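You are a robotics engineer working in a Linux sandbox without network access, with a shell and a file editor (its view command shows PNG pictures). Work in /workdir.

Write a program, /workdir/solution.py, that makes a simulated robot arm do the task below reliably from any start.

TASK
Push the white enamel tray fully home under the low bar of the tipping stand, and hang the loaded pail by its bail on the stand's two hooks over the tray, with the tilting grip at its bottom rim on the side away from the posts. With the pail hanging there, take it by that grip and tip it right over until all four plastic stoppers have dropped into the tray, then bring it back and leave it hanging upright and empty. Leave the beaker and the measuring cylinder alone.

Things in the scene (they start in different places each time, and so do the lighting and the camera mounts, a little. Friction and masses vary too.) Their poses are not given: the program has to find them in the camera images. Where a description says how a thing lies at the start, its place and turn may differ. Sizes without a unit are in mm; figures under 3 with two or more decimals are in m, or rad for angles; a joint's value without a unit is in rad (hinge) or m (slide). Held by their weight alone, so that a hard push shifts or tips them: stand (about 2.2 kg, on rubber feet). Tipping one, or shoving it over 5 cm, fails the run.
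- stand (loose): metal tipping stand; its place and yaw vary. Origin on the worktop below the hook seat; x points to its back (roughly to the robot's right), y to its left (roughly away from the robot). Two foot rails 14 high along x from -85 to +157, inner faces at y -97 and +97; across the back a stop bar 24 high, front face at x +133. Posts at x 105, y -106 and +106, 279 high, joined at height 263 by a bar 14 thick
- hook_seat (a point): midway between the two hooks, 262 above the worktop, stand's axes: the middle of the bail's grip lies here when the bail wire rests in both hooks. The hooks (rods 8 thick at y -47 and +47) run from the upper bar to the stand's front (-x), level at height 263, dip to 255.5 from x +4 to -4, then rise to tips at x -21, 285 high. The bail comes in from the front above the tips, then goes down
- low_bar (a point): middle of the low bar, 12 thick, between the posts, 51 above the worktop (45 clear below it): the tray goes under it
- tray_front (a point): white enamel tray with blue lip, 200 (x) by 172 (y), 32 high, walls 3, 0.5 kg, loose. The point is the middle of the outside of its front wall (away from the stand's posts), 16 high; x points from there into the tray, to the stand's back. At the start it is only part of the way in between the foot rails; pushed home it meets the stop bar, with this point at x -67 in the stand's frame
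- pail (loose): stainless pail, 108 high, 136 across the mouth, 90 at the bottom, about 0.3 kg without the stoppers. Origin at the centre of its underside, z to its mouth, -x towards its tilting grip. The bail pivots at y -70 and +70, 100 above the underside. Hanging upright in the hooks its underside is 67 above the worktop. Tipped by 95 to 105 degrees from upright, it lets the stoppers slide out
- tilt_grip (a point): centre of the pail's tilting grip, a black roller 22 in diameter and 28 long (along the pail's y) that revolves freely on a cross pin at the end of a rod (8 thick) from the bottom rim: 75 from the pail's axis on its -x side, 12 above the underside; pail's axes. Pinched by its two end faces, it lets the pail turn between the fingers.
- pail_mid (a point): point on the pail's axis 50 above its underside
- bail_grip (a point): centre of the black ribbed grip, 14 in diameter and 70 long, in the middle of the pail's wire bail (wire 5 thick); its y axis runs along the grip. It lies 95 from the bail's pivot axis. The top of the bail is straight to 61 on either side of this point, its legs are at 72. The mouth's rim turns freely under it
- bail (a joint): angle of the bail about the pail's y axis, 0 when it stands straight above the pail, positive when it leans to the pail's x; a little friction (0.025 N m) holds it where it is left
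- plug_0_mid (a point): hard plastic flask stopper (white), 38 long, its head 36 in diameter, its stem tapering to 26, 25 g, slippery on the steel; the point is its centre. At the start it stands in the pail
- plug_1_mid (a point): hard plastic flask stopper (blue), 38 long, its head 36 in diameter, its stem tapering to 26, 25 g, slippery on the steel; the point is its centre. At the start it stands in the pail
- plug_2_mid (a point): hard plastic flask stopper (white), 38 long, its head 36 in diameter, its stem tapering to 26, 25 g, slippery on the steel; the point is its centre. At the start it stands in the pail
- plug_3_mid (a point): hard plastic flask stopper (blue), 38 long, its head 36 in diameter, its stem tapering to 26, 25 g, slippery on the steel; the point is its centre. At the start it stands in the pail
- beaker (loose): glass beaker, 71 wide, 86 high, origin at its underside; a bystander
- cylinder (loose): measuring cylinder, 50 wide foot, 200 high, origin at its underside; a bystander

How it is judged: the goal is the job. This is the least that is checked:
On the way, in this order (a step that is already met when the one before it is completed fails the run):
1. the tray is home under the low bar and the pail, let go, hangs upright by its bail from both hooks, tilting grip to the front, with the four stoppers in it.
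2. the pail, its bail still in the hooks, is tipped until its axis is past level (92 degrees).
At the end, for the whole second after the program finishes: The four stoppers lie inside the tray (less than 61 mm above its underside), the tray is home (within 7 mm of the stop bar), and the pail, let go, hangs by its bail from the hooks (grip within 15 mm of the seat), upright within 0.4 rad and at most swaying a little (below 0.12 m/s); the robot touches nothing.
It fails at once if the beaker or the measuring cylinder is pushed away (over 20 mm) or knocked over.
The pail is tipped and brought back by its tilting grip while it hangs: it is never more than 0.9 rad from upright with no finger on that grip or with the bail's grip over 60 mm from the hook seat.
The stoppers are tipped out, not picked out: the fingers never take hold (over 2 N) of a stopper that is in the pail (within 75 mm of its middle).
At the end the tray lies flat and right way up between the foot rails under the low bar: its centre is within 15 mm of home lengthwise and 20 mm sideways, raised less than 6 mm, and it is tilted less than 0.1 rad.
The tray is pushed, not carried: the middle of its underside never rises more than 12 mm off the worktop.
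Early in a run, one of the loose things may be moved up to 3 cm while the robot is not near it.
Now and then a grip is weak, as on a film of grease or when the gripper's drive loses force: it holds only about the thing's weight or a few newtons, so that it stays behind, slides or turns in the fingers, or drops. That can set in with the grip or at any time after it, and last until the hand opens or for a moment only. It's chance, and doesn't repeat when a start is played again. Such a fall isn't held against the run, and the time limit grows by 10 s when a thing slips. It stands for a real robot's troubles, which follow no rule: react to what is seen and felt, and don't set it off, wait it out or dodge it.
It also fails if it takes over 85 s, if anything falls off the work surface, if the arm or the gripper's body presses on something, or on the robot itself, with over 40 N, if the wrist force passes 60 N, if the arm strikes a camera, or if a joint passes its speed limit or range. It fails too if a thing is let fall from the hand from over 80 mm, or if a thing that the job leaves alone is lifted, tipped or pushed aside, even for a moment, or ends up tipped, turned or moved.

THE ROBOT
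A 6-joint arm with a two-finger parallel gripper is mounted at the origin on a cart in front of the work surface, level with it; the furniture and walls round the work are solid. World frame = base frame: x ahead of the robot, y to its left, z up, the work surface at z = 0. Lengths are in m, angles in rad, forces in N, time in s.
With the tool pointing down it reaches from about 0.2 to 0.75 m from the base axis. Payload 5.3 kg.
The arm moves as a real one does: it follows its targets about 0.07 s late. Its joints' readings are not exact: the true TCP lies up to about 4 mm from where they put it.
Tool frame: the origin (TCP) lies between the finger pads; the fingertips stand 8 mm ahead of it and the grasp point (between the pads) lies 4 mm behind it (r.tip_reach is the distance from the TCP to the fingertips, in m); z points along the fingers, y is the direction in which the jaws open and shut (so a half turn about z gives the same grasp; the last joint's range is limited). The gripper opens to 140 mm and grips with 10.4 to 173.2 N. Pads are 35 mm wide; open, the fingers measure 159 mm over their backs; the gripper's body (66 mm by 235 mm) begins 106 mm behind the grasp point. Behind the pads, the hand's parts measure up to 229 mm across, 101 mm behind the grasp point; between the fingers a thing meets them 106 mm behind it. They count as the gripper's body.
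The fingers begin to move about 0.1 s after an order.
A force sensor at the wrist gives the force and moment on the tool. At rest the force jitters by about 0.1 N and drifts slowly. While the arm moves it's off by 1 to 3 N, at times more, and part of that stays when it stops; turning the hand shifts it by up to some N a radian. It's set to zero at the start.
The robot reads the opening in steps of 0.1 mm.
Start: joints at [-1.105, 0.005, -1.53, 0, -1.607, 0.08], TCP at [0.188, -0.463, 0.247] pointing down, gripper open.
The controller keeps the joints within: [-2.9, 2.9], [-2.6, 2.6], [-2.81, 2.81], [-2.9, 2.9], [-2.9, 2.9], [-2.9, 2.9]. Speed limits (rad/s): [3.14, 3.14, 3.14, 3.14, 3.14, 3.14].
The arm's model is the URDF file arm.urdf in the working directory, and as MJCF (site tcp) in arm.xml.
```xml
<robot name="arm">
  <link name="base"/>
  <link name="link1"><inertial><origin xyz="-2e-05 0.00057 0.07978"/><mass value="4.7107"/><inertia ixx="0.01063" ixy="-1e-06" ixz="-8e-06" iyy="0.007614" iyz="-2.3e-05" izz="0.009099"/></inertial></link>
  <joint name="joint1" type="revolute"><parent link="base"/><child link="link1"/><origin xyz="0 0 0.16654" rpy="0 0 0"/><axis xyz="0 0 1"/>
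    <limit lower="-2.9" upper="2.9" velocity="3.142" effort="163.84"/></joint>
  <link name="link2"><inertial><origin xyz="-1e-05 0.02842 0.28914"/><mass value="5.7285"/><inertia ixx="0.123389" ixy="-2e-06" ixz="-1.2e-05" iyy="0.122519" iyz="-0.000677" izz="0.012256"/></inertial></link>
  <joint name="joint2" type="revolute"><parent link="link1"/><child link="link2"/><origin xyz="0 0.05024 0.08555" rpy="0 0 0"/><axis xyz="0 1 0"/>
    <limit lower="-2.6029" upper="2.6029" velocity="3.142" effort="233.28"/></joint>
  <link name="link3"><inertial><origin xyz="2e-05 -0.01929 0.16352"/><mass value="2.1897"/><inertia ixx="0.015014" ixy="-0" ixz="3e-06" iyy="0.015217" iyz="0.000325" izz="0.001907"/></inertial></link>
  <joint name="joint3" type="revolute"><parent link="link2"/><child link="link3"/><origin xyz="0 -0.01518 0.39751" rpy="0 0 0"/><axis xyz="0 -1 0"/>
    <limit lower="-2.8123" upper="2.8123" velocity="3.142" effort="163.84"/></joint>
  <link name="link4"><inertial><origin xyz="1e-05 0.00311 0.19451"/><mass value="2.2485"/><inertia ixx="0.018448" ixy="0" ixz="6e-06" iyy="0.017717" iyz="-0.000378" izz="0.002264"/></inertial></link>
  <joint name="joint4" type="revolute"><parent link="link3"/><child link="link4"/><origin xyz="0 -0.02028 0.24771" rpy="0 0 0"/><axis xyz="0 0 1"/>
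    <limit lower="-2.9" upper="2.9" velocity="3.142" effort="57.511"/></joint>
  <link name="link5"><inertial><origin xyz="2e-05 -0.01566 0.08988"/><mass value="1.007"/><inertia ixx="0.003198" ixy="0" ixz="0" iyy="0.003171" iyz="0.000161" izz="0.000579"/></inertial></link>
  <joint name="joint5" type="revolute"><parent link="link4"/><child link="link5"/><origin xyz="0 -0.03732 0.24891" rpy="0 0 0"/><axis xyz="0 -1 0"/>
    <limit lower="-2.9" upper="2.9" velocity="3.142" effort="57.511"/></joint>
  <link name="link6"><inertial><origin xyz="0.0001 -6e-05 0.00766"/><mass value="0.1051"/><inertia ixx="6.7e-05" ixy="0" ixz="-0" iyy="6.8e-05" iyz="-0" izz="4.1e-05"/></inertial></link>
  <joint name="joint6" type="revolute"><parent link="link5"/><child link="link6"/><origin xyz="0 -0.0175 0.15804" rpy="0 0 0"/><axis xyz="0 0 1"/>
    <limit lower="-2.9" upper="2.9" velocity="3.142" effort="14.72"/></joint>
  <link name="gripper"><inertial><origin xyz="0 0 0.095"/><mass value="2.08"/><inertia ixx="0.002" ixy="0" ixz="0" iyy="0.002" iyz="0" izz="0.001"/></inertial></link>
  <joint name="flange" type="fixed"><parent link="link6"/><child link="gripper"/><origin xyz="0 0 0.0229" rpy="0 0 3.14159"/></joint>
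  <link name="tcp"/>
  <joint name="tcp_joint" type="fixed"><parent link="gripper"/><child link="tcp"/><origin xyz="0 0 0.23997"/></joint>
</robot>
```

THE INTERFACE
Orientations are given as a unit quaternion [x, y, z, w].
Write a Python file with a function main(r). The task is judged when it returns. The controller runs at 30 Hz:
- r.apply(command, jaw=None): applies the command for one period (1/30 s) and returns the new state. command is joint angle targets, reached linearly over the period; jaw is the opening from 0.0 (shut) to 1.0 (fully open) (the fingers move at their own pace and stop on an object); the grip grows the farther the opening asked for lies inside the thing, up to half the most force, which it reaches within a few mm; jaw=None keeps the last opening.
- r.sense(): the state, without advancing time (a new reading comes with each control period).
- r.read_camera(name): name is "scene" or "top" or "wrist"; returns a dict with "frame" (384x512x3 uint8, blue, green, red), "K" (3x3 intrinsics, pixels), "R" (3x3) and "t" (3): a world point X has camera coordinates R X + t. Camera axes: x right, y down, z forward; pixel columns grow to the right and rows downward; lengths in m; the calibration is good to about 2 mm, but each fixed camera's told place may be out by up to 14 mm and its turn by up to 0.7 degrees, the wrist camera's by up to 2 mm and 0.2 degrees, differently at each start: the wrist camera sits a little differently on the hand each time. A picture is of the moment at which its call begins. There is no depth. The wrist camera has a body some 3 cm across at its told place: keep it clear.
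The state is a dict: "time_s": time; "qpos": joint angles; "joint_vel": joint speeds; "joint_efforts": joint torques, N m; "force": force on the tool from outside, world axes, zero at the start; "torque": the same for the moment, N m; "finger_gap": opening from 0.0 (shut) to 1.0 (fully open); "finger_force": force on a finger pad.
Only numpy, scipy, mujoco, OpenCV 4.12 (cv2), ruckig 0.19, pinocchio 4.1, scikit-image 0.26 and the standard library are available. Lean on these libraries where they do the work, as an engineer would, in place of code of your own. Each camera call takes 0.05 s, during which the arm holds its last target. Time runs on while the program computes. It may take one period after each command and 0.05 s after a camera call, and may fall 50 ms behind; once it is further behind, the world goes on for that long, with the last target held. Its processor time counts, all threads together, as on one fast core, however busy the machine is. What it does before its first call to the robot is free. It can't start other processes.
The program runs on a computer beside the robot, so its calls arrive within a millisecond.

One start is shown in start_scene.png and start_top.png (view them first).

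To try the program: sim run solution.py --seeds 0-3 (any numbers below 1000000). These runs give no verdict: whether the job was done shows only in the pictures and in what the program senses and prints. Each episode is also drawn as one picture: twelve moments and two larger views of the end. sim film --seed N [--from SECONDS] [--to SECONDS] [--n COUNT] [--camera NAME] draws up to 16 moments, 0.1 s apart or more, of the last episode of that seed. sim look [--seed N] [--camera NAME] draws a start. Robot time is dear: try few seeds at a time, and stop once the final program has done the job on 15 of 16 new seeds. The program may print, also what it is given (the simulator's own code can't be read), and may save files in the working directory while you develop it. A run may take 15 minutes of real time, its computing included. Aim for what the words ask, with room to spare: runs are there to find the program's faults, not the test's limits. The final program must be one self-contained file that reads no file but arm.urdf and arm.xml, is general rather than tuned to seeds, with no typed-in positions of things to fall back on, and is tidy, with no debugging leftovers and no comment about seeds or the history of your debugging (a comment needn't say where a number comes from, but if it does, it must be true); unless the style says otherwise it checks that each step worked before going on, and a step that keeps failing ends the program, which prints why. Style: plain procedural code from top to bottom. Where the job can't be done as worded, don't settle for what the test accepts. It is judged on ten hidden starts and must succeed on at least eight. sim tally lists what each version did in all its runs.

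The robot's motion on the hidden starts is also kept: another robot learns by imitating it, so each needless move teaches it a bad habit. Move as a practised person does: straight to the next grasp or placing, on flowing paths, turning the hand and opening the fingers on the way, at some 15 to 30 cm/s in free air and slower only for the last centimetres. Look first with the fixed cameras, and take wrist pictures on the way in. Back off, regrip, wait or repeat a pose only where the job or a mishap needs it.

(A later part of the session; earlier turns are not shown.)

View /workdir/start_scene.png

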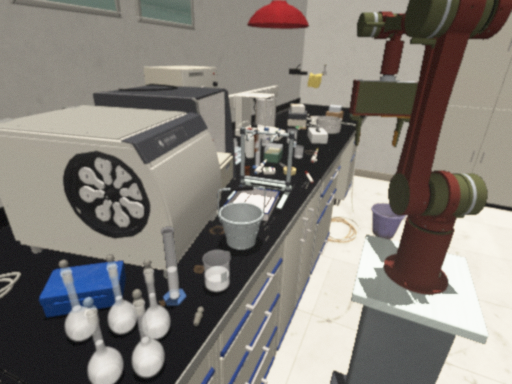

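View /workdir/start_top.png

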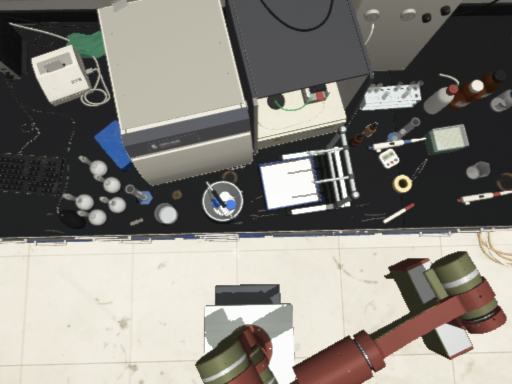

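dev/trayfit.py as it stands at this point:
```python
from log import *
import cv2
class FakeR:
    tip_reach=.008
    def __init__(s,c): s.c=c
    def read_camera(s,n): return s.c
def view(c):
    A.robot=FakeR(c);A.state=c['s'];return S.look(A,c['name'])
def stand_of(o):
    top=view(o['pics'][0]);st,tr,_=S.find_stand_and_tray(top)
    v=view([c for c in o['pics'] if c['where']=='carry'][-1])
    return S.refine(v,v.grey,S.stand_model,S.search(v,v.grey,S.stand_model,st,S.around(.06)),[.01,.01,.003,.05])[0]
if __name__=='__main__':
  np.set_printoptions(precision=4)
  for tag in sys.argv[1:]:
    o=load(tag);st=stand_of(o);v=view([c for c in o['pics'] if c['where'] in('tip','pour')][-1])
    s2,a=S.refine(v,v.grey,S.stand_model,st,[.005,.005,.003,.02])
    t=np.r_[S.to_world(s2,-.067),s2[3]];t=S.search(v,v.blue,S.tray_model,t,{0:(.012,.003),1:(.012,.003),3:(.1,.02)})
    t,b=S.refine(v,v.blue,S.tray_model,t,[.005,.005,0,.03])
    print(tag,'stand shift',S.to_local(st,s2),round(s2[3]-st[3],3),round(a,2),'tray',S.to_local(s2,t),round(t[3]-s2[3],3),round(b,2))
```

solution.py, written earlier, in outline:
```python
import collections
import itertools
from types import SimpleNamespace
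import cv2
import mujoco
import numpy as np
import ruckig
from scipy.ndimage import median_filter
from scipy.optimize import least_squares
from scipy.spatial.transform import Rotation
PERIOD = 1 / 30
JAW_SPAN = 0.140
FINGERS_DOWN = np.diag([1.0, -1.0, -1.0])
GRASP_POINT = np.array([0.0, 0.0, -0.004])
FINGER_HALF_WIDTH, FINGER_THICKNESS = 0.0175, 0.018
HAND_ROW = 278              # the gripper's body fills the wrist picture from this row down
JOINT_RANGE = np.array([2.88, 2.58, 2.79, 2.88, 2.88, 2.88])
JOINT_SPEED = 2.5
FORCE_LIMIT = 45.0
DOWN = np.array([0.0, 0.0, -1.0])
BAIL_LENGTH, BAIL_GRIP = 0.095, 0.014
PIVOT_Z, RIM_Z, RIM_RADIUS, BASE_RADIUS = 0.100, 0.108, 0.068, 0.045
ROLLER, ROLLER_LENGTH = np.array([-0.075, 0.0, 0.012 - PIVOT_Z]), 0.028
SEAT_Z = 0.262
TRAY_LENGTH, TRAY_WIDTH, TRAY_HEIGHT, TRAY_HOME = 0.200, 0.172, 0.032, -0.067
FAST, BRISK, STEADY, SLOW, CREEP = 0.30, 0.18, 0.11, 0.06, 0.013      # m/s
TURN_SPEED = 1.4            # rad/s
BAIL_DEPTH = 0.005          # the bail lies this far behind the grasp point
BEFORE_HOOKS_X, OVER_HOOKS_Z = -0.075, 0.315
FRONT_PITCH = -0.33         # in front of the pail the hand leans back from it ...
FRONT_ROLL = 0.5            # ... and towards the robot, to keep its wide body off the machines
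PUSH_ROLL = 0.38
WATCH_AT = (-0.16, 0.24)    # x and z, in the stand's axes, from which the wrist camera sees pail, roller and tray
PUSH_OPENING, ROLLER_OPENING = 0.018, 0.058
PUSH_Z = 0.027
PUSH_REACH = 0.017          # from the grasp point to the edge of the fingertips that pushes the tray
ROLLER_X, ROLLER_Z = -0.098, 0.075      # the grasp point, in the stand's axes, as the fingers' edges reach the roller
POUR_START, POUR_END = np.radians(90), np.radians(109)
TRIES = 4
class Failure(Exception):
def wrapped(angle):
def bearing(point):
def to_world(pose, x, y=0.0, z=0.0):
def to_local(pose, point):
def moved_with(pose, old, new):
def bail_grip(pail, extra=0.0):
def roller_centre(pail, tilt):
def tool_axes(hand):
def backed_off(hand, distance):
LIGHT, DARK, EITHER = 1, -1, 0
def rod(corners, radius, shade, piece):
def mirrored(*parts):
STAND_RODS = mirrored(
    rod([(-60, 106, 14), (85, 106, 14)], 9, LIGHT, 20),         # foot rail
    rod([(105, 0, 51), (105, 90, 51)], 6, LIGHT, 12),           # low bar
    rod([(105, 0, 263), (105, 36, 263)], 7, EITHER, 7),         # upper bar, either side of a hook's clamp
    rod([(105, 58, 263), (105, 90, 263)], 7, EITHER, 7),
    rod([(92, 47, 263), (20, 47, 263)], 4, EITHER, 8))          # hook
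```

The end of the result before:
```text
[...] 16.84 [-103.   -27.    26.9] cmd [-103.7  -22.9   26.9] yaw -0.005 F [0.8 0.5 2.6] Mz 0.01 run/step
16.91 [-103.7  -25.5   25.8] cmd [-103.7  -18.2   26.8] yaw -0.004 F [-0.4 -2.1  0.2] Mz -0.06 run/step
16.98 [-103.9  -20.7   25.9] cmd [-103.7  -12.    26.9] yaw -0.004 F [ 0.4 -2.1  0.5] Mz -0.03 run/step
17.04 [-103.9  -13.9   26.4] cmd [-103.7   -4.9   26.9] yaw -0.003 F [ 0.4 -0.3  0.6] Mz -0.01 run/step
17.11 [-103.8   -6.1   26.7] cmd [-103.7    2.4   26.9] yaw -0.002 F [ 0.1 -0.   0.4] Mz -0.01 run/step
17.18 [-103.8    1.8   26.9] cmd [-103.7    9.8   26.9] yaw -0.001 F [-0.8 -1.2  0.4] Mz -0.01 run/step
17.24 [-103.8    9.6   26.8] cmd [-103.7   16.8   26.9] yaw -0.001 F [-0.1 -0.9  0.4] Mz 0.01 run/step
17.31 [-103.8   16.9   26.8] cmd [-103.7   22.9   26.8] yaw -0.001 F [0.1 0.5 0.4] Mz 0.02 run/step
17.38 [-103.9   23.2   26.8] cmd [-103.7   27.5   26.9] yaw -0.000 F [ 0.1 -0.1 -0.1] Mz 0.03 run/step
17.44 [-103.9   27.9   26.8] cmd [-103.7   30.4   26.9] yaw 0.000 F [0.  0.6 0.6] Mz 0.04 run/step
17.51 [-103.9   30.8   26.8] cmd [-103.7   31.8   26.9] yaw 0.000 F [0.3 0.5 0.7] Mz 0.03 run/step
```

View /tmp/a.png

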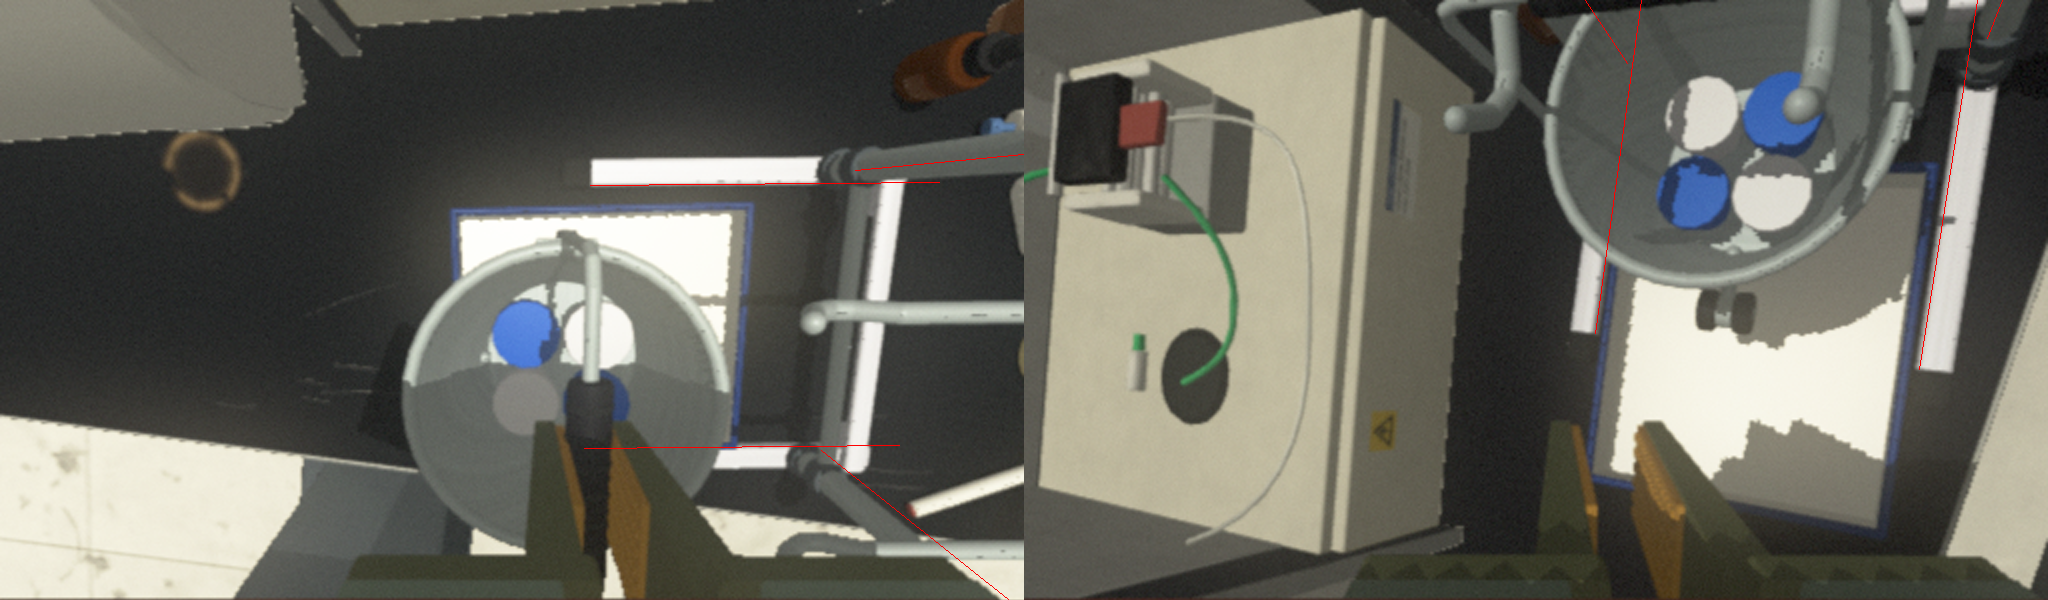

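```bash
cd /workdir/dev; cat > prof.py <<'E'
from trayfit import *
from solution import *
np.set_printoptions(precision=2,linewidth=250)
ims=[]
for tag in('22068945887','22123932659','21915615538','27133084156','27407842660','28351006229'):
    o=load(tag);st=stand_of(o);c=[c for c in o['pics'] if c['where']=='carry'][-1];v=view(c)
    if tag[-4:]=='6229': st=np.r_[to_world(st,-.0185),st[3]]
    xs=np.arange(.120,.165,.002);P=np.array([[to_world(st,x,y,.024) for x in xs] for y in np.linspace(-.03,.08,6)])
    print(tag,'bar ',np.nanmedian(sample(v.grey,project(v,P)[0]),0))
    xs=np.arange(-.08,-.06,.002);xs=np.r_[xs,np.arange(.082,.1,.002)];P=np.array([[to_world(st,x,y,.014) for x in xs] for y in(-.106,.106)])
    print(sample(v.grey,project(v,P)[0]))
    im=cv2.resize(c['frame'],None,fx=2,fy=2,interpolation=cv2.INTER_CUBIC)
    R=mirrored(rod([(105,106,70),(105,106,250)],8,0,20),rod([(-12,47,266),(-21,47,285)],4,0,5),rod([(141,0,24),(141,84,24)],8,1,12),rod([(-70,106,14),(92,106,14)],9,1,10))
    for r in np.vstack([placed(R,st[None,:3],st[None,3])[0],stand_model(st[None])[0]]):
        u=project(v,((r[:3]+r[3:6])/2)[None])[0][0]*2+.5
        if abs(u).max()<3000: cv2.circle(im,tuple(u.astype(int)),2,(0,0,255),-1)
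    ims.append(im[:580])
cv2.imwrite('/tmp/b.png',tile(ims,2))
E
python3 prof.py
```

View /tmp/b.png

```text
22068945887 bar  [5.54 5.35 4.89 4.51 4.64 5.09 5.51 5.65 5.67 5.67 5.67 5.67 5.66 5.5  4.94 4.49 4.4  4.4  4.4  4.4  4.41 4.4  4.4 ]
[[ nan  nan  nan  nan  nan  nan  nan  nan  nan  nan 4.2  5.67 5.67 5.66 5.62 5.46 5.09 4.71 4.63 4.67]
 [4.48 4.5  4.5  4.51 4.5  4.49 4.48 4.77 5.4  5.65 5.67 5.54 5.54 5.54 5.52 5.32 4.78 4.5  4.63 4.67]]
22123932659 bar  [5.59 5.54 5.23 4.67 4.61 5.02 5.39 5.59 5.65 5.66 5.66 5.66 5.63 5.42 4.84 4.44 4.37 4.37 4.37 4.39 4.39 4.38 4.37]
[[ nan  nan  nan  nan  nan  nan  nan  nan  nan  nan  nan 5.43 5.43 5.43 5.42 5.27 4.91 4.65 4.73 4.82]
 [4.41 4.44 4.45 4.43 4.44 4.45 4.46 4.74 5.36 5.65 5.67 5.44 5.44 5.44 5.42 5.26 4.82 4.58 4.77 4.85]]
21915615538 bar  [5.59 5.56 5.36 4.83 4.55 4.93 5.27 5.49 5.59 5.64 5.67 5.67 5.66 5.51 4.94 4.45 4.37 4.38 4.36 4.36 4.37 4.37 4.37]
[[ nan  nan  nan  nan  nan  nan  nan  nan  nan  nan  nan 5.67 5.67 5.67 5.67 5.6  5.27 4.78 4.81 4.95]
 [4.39 4.41 4.42 4.42 4.43 4.43 4.44 4.45 4.88 5.48 5.66 5.67 5.67 5.67 5.67 5.61 5.21 4.66 4.83 4.93]]
27133084156 bar  [5.55 5.5  5.27 4.8  4.61 4.94 5.34 5.58 5.66 5.67 5.67 5.66 5.65 5.54 5.01 4.43 4.31 4.31 4.32 4.33 4.33 4.33 4.33]
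[[ nan  nan  nan  nan  nan  nan  nan  nan  nan  nan  nan 5.28 5.28 5.28 5.27 5.18 4.91 4.54 4.45 4.51]
 [4.46 4.47 4.48 4.47 4.49 4.48 4.48 4.6  5.17 5.6  5.67 5.46 5.46 5.47 5.46 5.35 4.98 4.57 4.6  4.66]]
27407842660 bar  [5.62 5.57 5.31 4.7  4.47 4.82 5.26 5.56 5.66 5.66 5.65 5.65 5.63 5.43 4.8  4.36 4.31 4.32 4.31 4.31 4.3  4.31 4.31]
[[ nan  nan  nan  nan  nan  nan  nan  nan  nan  nan  nan 5.47 5.27 5.19 5.16 5.01 4.62 4.41 4.47 4.56]
 [4.39 4.39 4.41 4.42 4.42 4.38 4.42 4.69 5.36 5.64 5.67 5.47 5.26 5.21 5.2  5.06 4.64 4.4  4.51 4.51]]
28351006229 bar  [4.98 4.91 4.74 4.72 4.97 5.32 5.55 5.63 5.64 5.64 5.63 5.62 5.49 5.05 4.63 4.57 4.58 4.58 4.57 4.57 4.57 4.56 4.55]
[[ nan  nan  nan  nan  nan  nan  nan  nan 4.36 4.36 4.4  5.62 5.62 5.6  5.47 5.06 4.73 4.72 4.76 4.74]
 [4.75 4.74 4.75 4.76 4.74 4.76 4.88 5.32 5.63 5.67 5.67 5.64 5.64 5.63 5.51 5.03 4.69 4.73 4.71 4.71]]
```

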